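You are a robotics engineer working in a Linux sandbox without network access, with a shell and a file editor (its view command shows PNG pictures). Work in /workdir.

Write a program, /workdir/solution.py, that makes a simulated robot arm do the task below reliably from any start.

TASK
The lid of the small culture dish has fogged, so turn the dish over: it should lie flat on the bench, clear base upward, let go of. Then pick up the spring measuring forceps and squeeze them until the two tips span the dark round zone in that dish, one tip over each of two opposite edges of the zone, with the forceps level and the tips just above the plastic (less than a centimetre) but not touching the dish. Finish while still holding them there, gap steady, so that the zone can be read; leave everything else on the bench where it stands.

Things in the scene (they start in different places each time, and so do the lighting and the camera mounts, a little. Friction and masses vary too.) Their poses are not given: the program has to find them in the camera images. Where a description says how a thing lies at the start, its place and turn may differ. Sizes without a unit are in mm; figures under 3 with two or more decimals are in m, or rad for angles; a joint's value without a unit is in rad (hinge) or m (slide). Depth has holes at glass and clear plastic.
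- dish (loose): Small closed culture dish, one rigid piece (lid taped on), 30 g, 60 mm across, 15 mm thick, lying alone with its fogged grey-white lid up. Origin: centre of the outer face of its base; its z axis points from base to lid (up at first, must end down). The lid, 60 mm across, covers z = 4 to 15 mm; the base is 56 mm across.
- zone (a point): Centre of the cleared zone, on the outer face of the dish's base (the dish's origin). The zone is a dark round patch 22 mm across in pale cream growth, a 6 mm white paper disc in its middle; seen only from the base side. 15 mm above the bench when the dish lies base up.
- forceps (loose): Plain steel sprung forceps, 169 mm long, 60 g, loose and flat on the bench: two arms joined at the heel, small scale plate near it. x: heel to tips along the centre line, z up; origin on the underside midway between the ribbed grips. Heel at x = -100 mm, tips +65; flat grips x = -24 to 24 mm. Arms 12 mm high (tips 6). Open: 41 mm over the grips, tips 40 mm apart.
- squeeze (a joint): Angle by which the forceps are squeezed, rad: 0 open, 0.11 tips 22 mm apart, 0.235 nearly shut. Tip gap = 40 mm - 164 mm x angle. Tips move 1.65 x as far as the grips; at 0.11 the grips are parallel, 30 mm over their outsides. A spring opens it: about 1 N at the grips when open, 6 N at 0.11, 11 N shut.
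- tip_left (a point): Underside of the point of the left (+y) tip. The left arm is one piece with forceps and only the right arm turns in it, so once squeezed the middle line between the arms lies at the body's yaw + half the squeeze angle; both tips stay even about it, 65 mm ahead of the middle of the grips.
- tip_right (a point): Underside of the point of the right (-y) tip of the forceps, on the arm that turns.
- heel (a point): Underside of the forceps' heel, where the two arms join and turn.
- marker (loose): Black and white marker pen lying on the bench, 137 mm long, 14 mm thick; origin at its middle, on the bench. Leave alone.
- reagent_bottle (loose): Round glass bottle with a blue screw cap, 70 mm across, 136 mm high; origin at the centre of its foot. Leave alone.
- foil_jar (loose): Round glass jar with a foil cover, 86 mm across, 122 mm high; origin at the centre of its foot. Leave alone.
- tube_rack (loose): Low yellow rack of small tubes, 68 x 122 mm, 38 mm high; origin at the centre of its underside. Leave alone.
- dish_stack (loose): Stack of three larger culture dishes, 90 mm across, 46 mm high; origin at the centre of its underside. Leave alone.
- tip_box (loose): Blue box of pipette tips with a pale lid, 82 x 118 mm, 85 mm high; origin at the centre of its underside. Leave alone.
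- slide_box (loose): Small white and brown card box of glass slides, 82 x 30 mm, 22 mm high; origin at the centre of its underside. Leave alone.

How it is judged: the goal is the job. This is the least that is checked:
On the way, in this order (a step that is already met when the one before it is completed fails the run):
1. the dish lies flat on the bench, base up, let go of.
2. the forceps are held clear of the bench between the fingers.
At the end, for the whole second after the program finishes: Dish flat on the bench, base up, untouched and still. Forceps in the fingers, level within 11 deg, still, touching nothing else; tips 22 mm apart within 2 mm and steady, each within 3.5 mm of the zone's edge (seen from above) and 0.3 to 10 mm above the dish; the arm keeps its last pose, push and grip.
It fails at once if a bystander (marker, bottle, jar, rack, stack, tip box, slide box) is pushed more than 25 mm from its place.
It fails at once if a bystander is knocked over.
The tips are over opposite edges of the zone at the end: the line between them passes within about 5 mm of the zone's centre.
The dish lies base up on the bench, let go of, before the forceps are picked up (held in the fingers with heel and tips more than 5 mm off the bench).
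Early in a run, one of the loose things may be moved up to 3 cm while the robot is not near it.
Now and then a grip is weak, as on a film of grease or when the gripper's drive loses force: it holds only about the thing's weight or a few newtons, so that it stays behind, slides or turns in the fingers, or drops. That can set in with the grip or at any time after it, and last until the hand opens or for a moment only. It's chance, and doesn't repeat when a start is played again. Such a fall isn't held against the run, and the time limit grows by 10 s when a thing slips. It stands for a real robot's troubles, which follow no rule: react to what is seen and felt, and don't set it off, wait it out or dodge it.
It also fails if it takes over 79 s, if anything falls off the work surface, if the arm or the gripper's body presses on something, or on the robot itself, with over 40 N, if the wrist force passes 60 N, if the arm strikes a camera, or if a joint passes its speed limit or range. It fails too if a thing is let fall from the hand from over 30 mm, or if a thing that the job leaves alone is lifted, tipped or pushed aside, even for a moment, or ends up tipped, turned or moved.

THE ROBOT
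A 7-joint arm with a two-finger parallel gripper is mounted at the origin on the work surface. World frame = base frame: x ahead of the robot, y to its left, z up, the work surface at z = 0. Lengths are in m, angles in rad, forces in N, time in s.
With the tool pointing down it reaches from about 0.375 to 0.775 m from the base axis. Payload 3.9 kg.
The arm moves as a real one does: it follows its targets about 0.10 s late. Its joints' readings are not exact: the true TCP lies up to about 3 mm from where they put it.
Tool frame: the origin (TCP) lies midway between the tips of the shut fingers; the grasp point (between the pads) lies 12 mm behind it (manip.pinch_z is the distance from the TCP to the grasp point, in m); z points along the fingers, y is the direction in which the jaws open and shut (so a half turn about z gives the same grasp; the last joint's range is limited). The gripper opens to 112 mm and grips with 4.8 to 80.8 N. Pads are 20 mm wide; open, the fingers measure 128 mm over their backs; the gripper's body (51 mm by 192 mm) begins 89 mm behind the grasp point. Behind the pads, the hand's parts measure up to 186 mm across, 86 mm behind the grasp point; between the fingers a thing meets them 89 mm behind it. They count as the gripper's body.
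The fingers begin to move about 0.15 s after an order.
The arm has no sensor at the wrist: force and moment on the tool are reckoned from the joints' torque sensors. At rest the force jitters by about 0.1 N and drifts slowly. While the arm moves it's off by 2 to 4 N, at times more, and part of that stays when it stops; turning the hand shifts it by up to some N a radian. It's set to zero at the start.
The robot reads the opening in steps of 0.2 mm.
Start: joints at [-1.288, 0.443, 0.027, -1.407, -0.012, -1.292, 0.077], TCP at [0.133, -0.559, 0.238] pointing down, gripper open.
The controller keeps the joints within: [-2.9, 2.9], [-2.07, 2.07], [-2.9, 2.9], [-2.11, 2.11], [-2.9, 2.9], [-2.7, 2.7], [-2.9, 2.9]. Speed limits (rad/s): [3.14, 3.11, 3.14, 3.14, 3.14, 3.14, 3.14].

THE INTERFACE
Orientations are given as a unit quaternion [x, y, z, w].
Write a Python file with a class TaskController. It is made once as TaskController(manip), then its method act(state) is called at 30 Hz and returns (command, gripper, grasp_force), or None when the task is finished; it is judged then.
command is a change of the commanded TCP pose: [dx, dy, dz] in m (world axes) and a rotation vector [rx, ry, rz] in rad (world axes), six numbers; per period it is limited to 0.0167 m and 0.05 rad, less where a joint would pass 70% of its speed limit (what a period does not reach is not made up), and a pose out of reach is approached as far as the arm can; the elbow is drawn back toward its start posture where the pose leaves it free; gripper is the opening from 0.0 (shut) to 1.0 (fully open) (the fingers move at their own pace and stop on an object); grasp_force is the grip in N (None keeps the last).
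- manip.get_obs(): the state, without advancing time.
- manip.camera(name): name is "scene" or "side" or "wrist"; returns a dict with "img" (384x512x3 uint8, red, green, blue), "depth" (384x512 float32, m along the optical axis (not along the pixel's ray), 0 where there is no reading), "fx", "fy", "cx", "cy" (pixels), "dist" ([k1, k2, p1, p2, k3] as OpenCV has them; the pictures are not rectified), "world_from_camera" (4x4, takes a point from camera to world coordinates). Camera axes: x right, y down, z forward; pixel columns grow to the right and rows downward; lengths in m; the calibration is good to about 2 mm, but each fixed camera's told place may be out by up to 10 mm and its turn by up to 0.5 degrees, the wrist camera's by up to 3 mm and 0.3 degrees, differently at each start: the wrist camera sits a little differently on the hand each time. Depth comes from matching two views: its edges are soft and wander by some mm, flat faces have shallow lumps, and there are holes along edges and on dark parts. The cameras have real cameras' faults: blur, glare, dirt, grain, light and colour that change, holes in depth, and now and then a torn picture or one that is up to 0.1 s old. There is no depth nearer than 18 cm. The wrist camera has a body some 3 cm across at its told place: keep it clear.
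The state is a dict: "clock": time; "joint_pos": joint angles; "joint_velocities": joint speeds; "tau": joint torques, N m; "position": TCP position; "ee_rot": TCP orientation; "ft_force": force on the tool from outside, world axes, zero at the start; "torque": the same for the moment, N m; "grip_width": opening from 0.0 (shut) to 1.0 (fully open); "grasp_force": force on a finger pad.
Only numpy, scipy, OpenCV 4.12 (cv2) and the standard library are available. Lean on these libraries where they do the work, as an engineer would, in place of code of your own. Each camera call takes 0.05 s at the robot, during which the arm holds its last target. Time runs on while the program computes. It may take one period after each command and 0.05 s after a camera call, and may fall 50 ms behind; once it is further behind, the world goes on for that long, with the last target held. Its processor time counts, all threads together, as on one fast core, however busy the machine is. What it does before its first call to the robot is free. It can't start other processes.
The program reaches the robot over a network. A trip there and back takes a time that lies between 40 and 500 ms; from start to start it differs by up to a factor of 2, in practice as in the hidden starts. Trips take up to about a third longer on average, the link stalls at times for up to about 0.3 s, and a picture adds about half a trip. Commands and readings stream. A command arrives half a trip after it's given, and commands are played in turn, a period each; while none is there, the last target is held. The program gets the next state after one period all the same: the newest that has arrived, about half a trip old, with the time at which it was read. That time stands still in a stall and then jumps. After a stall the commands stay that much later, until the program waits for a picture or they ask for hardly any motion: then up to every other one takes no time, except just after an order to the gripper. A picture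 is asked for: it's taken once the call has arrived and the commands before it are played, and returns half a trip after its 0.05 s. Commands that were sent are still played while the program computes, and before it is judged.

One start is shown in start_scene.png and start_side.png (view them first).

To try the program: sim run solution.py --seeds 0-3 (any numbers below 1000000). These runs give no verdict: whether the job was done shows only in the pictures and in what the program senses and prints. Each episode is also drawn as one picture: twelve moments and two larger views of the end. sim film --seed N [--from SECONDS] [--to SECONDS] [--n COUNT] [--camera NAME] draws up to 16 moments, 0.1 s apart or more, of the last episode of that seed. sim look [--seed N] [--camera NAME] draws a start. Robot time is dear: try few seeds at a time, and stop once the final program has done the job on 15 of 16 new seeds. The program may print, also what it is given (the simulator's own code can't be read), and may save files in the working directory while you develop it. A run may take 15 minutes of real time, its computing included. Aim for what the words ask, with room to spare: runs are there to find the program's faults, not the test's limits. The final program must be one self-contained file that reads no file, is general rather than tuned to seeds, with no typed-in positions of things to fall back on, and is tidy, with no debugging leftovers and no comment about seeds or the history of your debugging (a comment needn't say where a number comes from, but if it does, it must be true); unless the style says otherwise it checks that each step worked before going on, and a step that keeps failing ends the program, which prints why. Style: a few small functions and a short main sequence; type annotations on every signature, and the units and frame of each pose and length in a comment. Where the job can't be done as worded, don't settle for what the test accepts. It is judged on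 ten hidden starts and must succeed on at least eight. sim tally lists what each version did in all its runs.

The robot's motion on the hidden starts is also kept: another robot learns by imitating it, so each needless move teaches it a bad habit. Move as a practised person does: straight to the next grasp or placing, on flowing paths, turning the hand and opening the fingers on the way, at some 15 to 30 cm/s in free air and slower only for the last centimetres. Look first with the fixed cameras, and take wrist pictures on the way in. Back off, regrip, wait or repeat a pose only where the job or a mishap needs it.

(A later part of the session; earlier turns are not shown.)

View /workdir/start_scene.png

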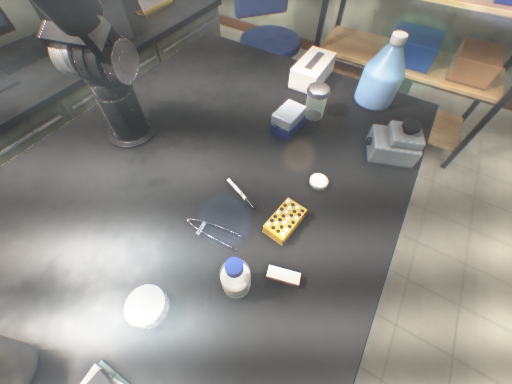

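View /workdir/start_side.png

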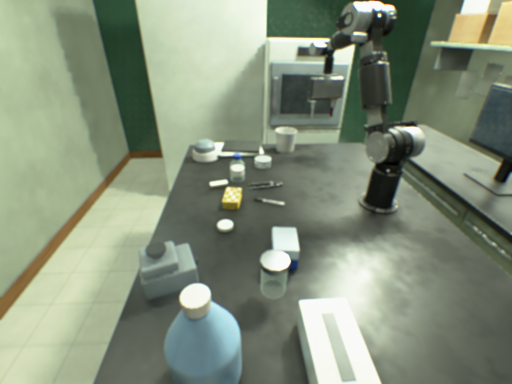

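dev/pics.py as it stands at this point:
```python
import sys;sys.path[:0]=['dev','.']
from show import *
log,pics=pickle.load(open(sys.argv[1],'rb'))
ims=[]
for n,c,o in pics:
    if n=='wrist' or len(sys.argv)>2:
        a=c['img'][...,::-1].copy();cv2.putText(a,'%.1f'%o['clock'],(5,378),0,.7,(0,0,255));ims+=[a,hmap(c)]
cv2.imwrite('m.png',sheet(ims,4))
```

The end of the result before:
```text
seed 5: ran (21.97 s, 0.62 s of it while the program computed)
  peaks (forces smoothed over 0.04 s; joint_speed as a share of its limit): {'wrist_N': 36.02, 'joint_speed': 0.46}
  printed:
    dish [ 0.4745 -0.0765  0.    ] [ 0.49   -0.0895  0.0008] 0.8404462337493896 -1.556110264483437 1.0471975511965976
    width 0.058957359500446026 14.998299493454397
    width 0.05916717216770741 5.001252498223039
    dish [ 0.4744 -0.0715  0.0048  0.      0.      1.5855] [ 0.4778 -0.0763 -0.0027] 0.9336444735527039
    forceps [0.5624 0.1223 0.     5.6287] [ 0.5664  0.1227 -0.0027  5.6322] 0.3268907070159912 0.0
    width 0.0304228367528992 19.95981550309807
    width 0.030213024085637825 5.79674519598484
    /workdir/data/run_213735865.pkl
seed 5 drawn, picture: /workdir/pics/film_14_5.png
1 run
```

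```bash
cd /workdir; python3 dev/pics.py data/run_213735865.pkl; cat > dev/log.py <<'E'
import sys,pickle,numpy as np
np.set_printoptions(precision=1,suppress=True,linewidth=200)
log,pics=pickle.load(open(sys.argv[1],'rb'))
a,b,n=map(float,sys.argv[2:5])
for s,c,p in log[::int(n)]:
    if a<=s['clock']<=b: print('%.2f'%s['clock'],'cmd',p[:3]*1000,np.degrees([np.hypot(*p[3:5]),p[5]]),'pos',s['position']*1000,'F',s['ft_force'],'w %.1f f %.1f'%(s['grip_width']*112,s['grasp_force']))
E
python3 dev/log.py data/run_213735865.pkl 3 30 4
```

View /workdir/m.png

View /workdir/pics/film_14_5.png

```text
3.01 cmd [474.4 -66.3  88.3] [ 59.8 -89.1] pos [475.8 -99.8 140.8] F [ 1.6 -0.4 -1.5] w 82.0 f 0.0
3.14 cmd [474.3 -64.5  82.2] [ 60.  -89.2] pos [475.6 -76.5 115.3] F [ 0.9  0.6 -2. ] w 82.0 f 0.0
3.27 cmd [474.3 -64.5  82.2] [ 60.  -89.2] pos [474.7 -64.9  90.9] F [-0.4  1.7 -3.1] w 82.0 f 0.0
3.90 cmd [474.3 -64.5  82.1] [ 60.  -89.2] pos [474.  -65.4  83.2] F [ 0.4  0.7 -2.1] w 82.0 f 0.0
4.03 cmd [475.4 -66.7  79.5] [ 60.  -89.2] pos [474.3 -65.   82.9] F [ 0.6  0.2 -1.7] w 82.0 f 0.0
4.16 cmd [479.6 -75.4  69.2] [ 60.  -89.2] pos [474.7 -65.5  82.1] F [ 0.4  0.9 -1.8] w 82.0 f 0.0
4.29 cmd [485.3 -87.3  54.9] [ 60.  -89.2] pos [476.2 -68.4  75.7] F [-0.5  1.5 -1.3] w 82.0 f 0.0
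4.43 cmd [489.2 -95.6  42.5] [ 60.  -89.2] pos [482.4 -78.7  62. ] F [ 1.9  2.4 -0.7] w 82.0 f 0.0
4.57 cmd [490.1 -97.5  33.4] [ 60.  -89.2] pos [487.  -91.6  48.2] F [ 1.   1.5 -1.4] w 82.0 f 0.0
4.70 cmd [490.1 -97.5  25.4] [ 60.  -89.2] pos [489.1 -97.7  37.6] F [ 1.2  1.  -1.5] w 82.0 f 0.0
4.83 cmd [490.1 -97.5  17.9] [ 60.  -89.2] pos [489.7 -98.7  29.5] F [ 0.8  1.5 -1.7] w 82.0 f 0.0
4.97 cmd [490.1 -97.5  13.6] [ 60.  -89.2] pos [ 489.8 -100.    21.9] F [ 0.9  2.7 -0.9] w 82.0 f 0.0
5.10 cmd [490.1 -97.5  13. ] [ 60.  -89.2] pos [ 490.  -100.2   15.9] F [ 1.3  2.  -1.5] w 82.0 f 0.0
5.39 cmd [490.1 -97.5  13. ] [ 60.  -89.2] pos [490.8 -98.3  14. ] F [ 1.7  0.8 -2. ] w 82.0 f 0.0
5.52 cmd [490.1 -97.5  13. ] [ 60.  -89.2] pos [490.5 -97.8  13.8] F [ 1.9 -0.3 -2.6] w 82.0 f 0.0
5.65 cmd [490.1 -97.5  13. ] [ 60.  -89.2] pos [490.5 -97.9  13.9] F [ 2.  -0.7 -2.8] w 72.4 f 0.0
5.78 cmd [490.1 -97.5  13. ] [ 60.  -89.2] pos [490.3 -97.9  13.8] F [ 2.5 -0.6 -2.1] w 59.0 f 15.0
5.92 cmd [490.1 -97.5  13. ] [ 60.  -89.2] pos [490.3 -97.9  13.7] F [ 2.5 -0.6 -2. ] w 59.0 f 15.0
6.06 cmd [490.1 -97.6  15.7] [ 60.  -88.3] pos [490.3 -97.9  13.8] F [ 2.9 -0.2 -1.7] w 59.0 f 15.0
6.19 cmd [489.6 -98.4  27.6] [ 60.  -82.8] pos [490. -98.  14.] F [ 1.3 -0.1 -2.6] w 59.0 f 15.0
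6.33 cmd [488.8 -99.8  39.3] [ 60.  -73.1] pos [491.  -97.3  17.4] F [ 0.5  1.1 -3.6] w 59.0 f 15.0
6.46 cmd [ 488.  -101.3   45.9] [ 60.  -62.8] pos [490.3 -97.8  30.9] F [ 1.3  1.6 -3.9] w 59.0 f 15.0
6.59 cmd [ 487.2 -102.8   50.5] [ 60.  -52.5] pos [489.8 -98.6  40.1] F [ 0.9  0.9 -4. ] w 59.0 f 15.0
6.72 cmd [ 486.3 -104.3   53.9] [ 60.  -42.2] pos [ 488.9 -100.1   45.2] F [ 0.3  1.2 -3.7] w 59.0 f 15.0
6.84 cmd [ 485.5 -105.8   56.4] [ 60.  -31.9] pos [ 487.9 -101.6   48.8] F [ 0.4  1.7 -5.1] w 59.0 f 15.0
6.98 cmd [ 484.7 -107.3   58.3] [ 60.  -21.5] pos [ 486.9 -103.1   51.9] F [-0.7  1.2 -4.3] w 59.0 f 15.0
7.12 cmd [ 483.8 -108.8   59.7] [ 60.  -11.2] pos [ 486.  -104.6   54. ] F [-0.8  0.9 -3.2] w 59.0 f 15.0
7.25 cmd [ 483.  -110.3   60.6] [60.  -0.9] pos [ 485.  -106.2   55.7] F [-0.4  0.6 -2.8] w 59.0 f 15.0
7.39 cmd [ 482.1 -111.7   61.1] [60.   9.4] pos [ 484.1 -107.7   56.8] F [ 0.8  0.3 -3.3] w 59.0 f 15.0
7.52 cmd [ 481.2 -113.2   61.1] [60.  19.7] pos [ 483.2 -109.1   57.4] F [ 0.   2.1 -2.3] w 59.0 f 15.0
7.66 cmd [ 480.4 -114.7   60.6] [60. 30.] pos [ 482.2 -110.7   57.6] F [ 0.1  1.1 -1.6] w 59.0 f 15.0
7.79 cmd [ 479.5 -116.1   59.7] [60.  40.3] pos [ 481.3 -112.2   57.4] F [-0.6  1.8 -1. ] w 59.0 f 15.0
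7.92 cmd [ 478.6 -117.6   58.1] [60.  50.7] pos [ 480.4 -113.6   56.7] F [-0.   0.7 -0. ] w 59.0 f 15.0
8.06 cmd [ 477.8 -119.    55.8] [60. 61.] pos [ 479.4 -115.1   55.3] F [ 0.8  0.8 -0.2] w 59.0 f 15.0
8.10 cmd [ 476.9 -120.5   52.3] [60.  71.3] pos [ 479.1 -115.6   54.8] F [ 0.2  1.8 -0.6] w 59.0 f 15.0
8.32 cmd [ 476.  -121.9   46.1] [60.  81.5] pos [ 478.2 -117.3   52.7] F [1.5 0.8 0.5] w 59.0 f 15.0
8.46 cmd [ 475.4 -122.9   37.3] [60.  88.9] pos [ 478.1 -118.2   51.8] F [ 0.9  2.  -0.3] w 59.0 f 15.0
8.59 cmd [ 475.2 -123.2   33.6] [60.  90.8] pos [ 478.5 -119.2   49.3] F [1.5 1.1 1.2] w 59.0 f 15.0
8.72 cmd [ 475.2 -123.2   33.5] [60.  90.8] pos [ 477.4 -121.3   43.1] F [1.2 0.6 0.7] w 59.0 f 15.0
9.12 cmd [ 475.2 -122.6   33.1] [59.9 90.8] pos [ 475.8 -123.9   34.6] F [1.1 1.5 0.3] w 59.6 f 5.0
9.25 cmd [ 475.1 -118.7   30.6] [59.1 90.8] pos [ 475.4 -123.9   34.3] F [1.7 0.6 1.4] w 59.6 f 5.0
9.28 cmd [ 475.  -112.3   26.7] [57.4 90.8] pos [ 474.9 -123.8   34.1] F [1.6 0.2 1.4] w 59.6 f 5.0
9.52 cmd [ 474.9 -106.5   23.5] [53.7 90.8] pos [ 474.4 -119.3   30.7] F [ 1.1 -1.9  0.7] w 59.6 f 5.0
9.65 cmd [ 474.9 -101.3   21.3] [47.9 90.8] pos [ 473.3 -115.2   25.6] F [ 2.  -0.3  0.6] w 59.6 f 5.0
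9.78 cmd [474.8 -96.4  19.3] [41.8 90.8] pos [ 476.1 -105.9   21.4] F [ 2.2 -0.4 -0.4] w 59.6 f 5.0
9.92 cmd [474.7 -91.7  17.4] [35.6 90.8] pos [ 476.7 -101.5   20.8] F [ 2.1 -2.2 -0.4] w 59.6 f 5.0
10.05 cmd [474.7 -88.2  16. ] [29.5 90.8] pos [476.9 -97.   19.8] F [ 1.3 -1.8  0.4] w 59.6 f 5.0
10.18 cmd [474.6 -85.1  14.9] [23.4 90.8] pos [476.8 -92.6  18.3] F [ 1.  -3.2  3.2] w 59.6 f 5.0
10.32 cmd [474.6 -82.1  13.7] [17.3 90.8] pos [476.8 -89.1  17.1] F [ 2.  -3.4  3.7] w 59.4 f 5.0
10.45 cmd [474.5 -79.1  12.5] [11.2 90.8] pos [476.7 -85.8  15.8] F [ 0.4 -1.6  4.4] w 59.4 f 5.0
10.57 cmd [474.5 -75.8  10.2] [ 5.4 90.8] pos [476.6 -82.8  14.6] F [ 2.7 -4.   4.2] w 59.4 f 5.0
10.72 cmd [474.4 -72.6   6.4] [ 1.3 90.8] pos [474.2 -79.3  12.3] F [ 3.7 -4.3  3.4] w 59.2 f 5.0
10.85 cmd [474.4 -71.5   4.9] [ 0.  90.8] pos [472.7 -76.2  10. ] F [ 1.1 -2.5  6. ] w 59.2 f 5.0
10.98 cmd [474.4 -71.5   4.8] [ 0.  90.8] pos [472.9 -73.7   7.3] F [ 0.7 -3.2  2.7] w 59.2 f 5.0
11.11 cmd [474.4 -71.5   4.8] [ 0.  90.8] pos [473.9 -73.4   7.2] F [ 1.1 -5.1  1. ] w 59.2 f 5.0
11.52 cmd [474.4 -71.5   4.8] [ 0.  90.8] pos [474.7 -72.1   5.8] F [ 2.  -3.3  0.9] w 59.2 f 5.0
11.65 cmd [474.4 -71.5   4.8] [ 0.  90.8] pos [474.3 -72.    5.5] F [ 1.6 -2.9  0.7] w 62.5 f 0.0
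11.77 cmd [474.4 -71.5   4.8] [ 0.  90.8] pos [473.9 -72.2   5.4] F [ 0.9 -3.2  0.7] w 75.7 f 0.0
11.92 cmd [474.4 -71.5   7.3] [ 0.  90.8] pos [474.3 -72.    5.4] F [ 0.6 -3.4  0.4] w 81.8 f 0.0
12.05 cmd [474.4 -71.5  22.6] [ 0.  90.8] pos [474.6 -71.7   5.7] F [ 0.7 -3.2  0.1] w 82.0 f 0.0
12.18 cmd [474.4 -71.5  48. ] [ 0.  90.8] pos [473.8 -71.2   8.2] F [ 1.5 -3.3 -2.4] w 82.0 f 0.0
12.32 cmd [474.4 -71.5  68.3] [ 0.  90.8] pos [472.8 -71.2  26.7] F [-0.  -3.2 -2.6] w 82.0 f 0.0
12.45 cmd [474.4 -71.5  74.6] [ 0.  90.8] pos [474.4 -71.4  52.7] F [ 1.9 -3.5 -1.6] w 82.0 f 0.0
12.58 cmd [474.4 -71.5  74.8] [ 0.  90.8] pos [475.2 -71.6  69.8] F [ 1.2 -4.   1. ] w 82.0 f 0.0
12.72 cmd [474.4 -71.5  74.8] [ 0.  90.8] pos [474.6 -71.8  74.1] F [ 1.5 -3.8 -0.7] w 82.0 f 0.0
13.26 cmd [475.3 -70.3  74.8] [ 0.  89.9] pos [474.4 -71.8  75.3] F [ 1.1 -3.8 -1.3] w 82.0 f 0.0
13.39 cmd [480.5 -62.5  74.8] [ 0. 84.] pos [475.  -71.6  76.1] F [ 0.6 -4.4 -1.7] w 78.5 f 0.0
13.52 cmd [489.  -49.3  74.8] [ 0.  74.1] pos [478.4 -68.5  78.6] F [-0.4 -4.4 -1.1] w 65.3 f 0.0
13.65 cmd [497.5 -35.1  74.8] [ 0.  63.8] pos [485.7 -58.2  79.5] F [-0.4 -4.1  0.2] w 62.1 f 0.0
13.78 cmd [505.6 -20.4  74.7] [ 0.  53.5] pos [494.3 -44.1  79.3] F [ 0.8 -3.8  0. ] w 62.1 f 0.0
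13.92 cmd [513.3  -5.2  74.7] [ 0.  43.1] pos [502.7 -29.3  79.3] F [-0.6 -4.3  0.4] w 62.1 f 0.0
14.06 cmd [520.5  10.4  74.6] [ 0.  32.8] pos [511.1 -13.3  79.2] F [-0.5 -5.2 -0.3] w 62.1 f 0.0
14.18 cmd [527.2  26.4  74.5] [ 0.  22.5] pos [518.    1.2  79.2] F [-0.1 -3.6  0.9] w 62.1 f 0.0
14.32 cmd [533.5  42.8  74.4] [ 0.  12.2] pos [525.   17.1  79.2] F [-1.  -4.4 -0.1] w 62.1 f 0.0
14.45 cmd [539.2  59.7  74.2] [0.  1.9] pos [531.5  33.4  79.1] F [-0.7 -3.4  0.3] w 62.1 f 0.0
14.58 cmd [544.3  76.9  74. ] [ 0.  -8.4] pos [537.5  50.1  79. ] F [-0.6 -3.2 -0.6] w 62.1 f 0.0
14.72 cmd [549.   94.4  73.8] [  0.  -18.7] pos [543.3  68.3  78.9] F [-0.6 -2.8  0.9] w 62.1 f 0.0
14.86 cmd [553.  112.   73.3] [  0.  -28.9] pos [548.2  85.8  78.7] F [ 0.3 -2.5  0.5] w 62.1 f 0.0
14.98 cmd [555.5 124.3  72.7] [  0.  -35.8] pos [552.2 102.4  78.4] F [-0.4 -2.9  0.1] w 62.1 f 0.0
15.12 cmd [556.  127.2  72.5] [  0.  -37.5] pos [555.8 119.5  77.7] F [-0.8 -3.   0.3] w 62.1 f 0.0
15.25 cmd [556.1 127.2  72.5] [  0.  -37.5] pos [557.1 126.8  77. ] F [-0.8 -0.9  0.9] w 62.1 f 0.0
15.73 cmd [556.1 127.2  72.5] [  0.  -37.5] pos [556.7 127.9  74.1] F [-0.3 -1.3  0.4] w 62.1 f 0.0
15.85 cmd [556.4 127.2  68.9] [  0.  -37.5] pos [555.9 126.9  73.6] F [0.2 0.  0.6] w 62.1 f 0.0
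16.00 cmd [557.7 127.3  54.8] [  0.  -37.4] pos [555.8 126.8  71.1] F [-0.7 -1.6  1.5] w 62.1 f 0.0
16.13 cmd [559.3 127.5  36.7] [  0.  -37.3] pos [558.  127.4  65.2] F [-0.8 -2.1  2.1] w 62.1 f 0.0
16.27 cmd [560.  127.5  24.3] [  0.  -37.3] pos [559.3 127.4  47.5] F [-0.4 -1.   1.4] w 62.1 f 0.0
16.39 cmd [560.1 127.5  16. ] [  0.  -37.3] pos [559.3 127.   30.7] F [ 0.2 -1.6  1.1] w 62.1 f 0.0
16.53 cmd [560.1 127.5   8. ] [  0.  -37.3] pos [559.8 126.9  19.8] F [ 0.3 -1.6  1.6] w 62.1 f 0.0
16.67 cmd [560.1 127.5   1.8] [  0.  -37.3] pos [560.2 127.   12.5] F [-0.7  0.   1.4] w 62.1 f 0.0
16.80 cmd [560.1 127.5  -0.1] [  0.  -37.3] pos [560.1 127.1   5.2] F [-0.7 -1.9  2.1] w 62.1 f 0.0
16.93 cmd [560.1 127.5  -0.2] [  0.  -37.3] pos [559.9 127.1   0.9] F [-0.4 -0.9  2. ] w 62.1 f 0.0
17.21 cmd [560.1 127.5  -0.2] [  0.  -37.3] pos [559.9 127.   -0.2] F [-7.7  0.  24.2] w 62.1 f 11.4
17.32 cmd [560.1 127.5  -0.2] [  0.  -37.3] pos [560.3 127.4  -0.3] F [-3.5  2.4 38.6] w 59.6 f 19.0
17.47 cmd [560.1 127.5  -0.2] [  0.  -37.3] pos [561.2 127.2  -0.3] F [-3.1  0.7 28.7] w 43.6 f 14.3
17.60 cmd [560.1 127.5  -0.2] [  0.  -37.3] pos [561.5 126.8  -0.3] F [-2.8  0.5 29.2] w 31.7 f 19.5
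17.74 cmd [560.1 127.5  -0.2] [  0.  -37.3] pos [561.6 126.8  -0.2] F [-2.8  0.5 29.1] w 30.4 f 20.0
18.02 cmd [559.9 127.1   1.2] [  0.  -37.4] pos [561.6 126.8  -0.3] F [-2.6  0.5 28.7] w 30.4 f 19.9
18.15 cmd [556.1 120.1  14.1] [  0.  -39.2] pos [561.5 126.7  -0.2] F [-0.6 -0.  19.8] w 30.4 f 15.9
18.27 cmd [543.7  98.6  34.1] [  0. -45.] pos [559.1 125.2   0.9] F [ 1.  -0.2 -2.2] w 30.2 f 5.8
18.42 cmd [524.9  69.5  45.9] [  0.  -53.2] pos [549.4 113.   19.8] F [ 1.6  1.3 -1.8] w 30.2 f 5.8
18.55 cmd [502.8  40.1  50.4] [  0.  -62.1] pos [535.2  86.   38.5] F [ 1.   0.3 -0.2] w 30.2 f 5.8
18.68 cmd [479.5  13.2  48.4] [  0.  -70.9] pos [514.   57.5  46.8] F [ 0.6 -0.4  0.4] w 30.2 f 5.8
18.81 cmd [464.5  -2.3  42.2] [  0.  -76.3] pos [491.1  28.7  48.8] F [0.9 0.2 0.3] w 30.2 f 5.8
18.95 cmd [461.8  -5.1  39.9] [  0.  -77.3] pos [469.1   4.5  44.3] F [ 0.8 -0.1 -0. ] w 30.2 f 5.8
19.08 cmd [461.7  -5.1  39.8] [  0.  -77.3] pos [461.   -4.1  39.9] F [ 0.6 -0.7 -0.4] w 30.2 f 5.8
19.37 cmd [461.7  -5.1  39.8] [  0.  -77.3] pos [461.6  -6.5  40.5] F [ 1.4  0.9 -0.6] w 30.2 f 5.8
19.50 cmd [461.7  -5.1  38.4] [  0.  -77.3] pos [461.7  -6.4  40.7] F [ 1.5 -0.2 -0.4] w 30.2 f 5.8
19.62 cmd [461.7  -5.1  32.7] [  0.  -77.3] pos [461.8  -5.3  40.1] F [ 2.1 -0.3  0.4] w 30.2 f 5.8
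19.77 cmd [461.7  -5.1  25.2] [  0.  -77.3] pos [463.1  -5.   38.5] F [1.2 0.2 1.7] w 30.2 f 5.8
19.90 cmd [461.7  -5.1  20.6] [  0.  -77.3] pos [463.6  -5.3  32.2] F [ 0.6 -0.8  1.1] w 30.2 f 5.8
20.02 cmd [461.7  -5.1  19.8] [  0.  -77.3] pos [462.4  -5.9  24.8] F [ 1.  -0.7  0.8] w 30.2 f 5.8
20.17 cmd [461.7  -5.1  19.8] [  0.  -77.3] pos [461.7  -5.9  20.9] F [0.8 0.5 0.9] w 30.2 f 5.8
20.30 cmd [461.7  -5.1  19.8] [  0.  -77.3] pos [461.8  -5.5  20.5] F [ 0.6 -0.4  1.2] w 30.2 f 5.8
20.43 cmd [461.7  -5.1  19.8] [  0.  -77.3] pos [461.6  -5.1  20.1] F [ 0.6 -1.1  1. ] w 30.2 f 5.8
```

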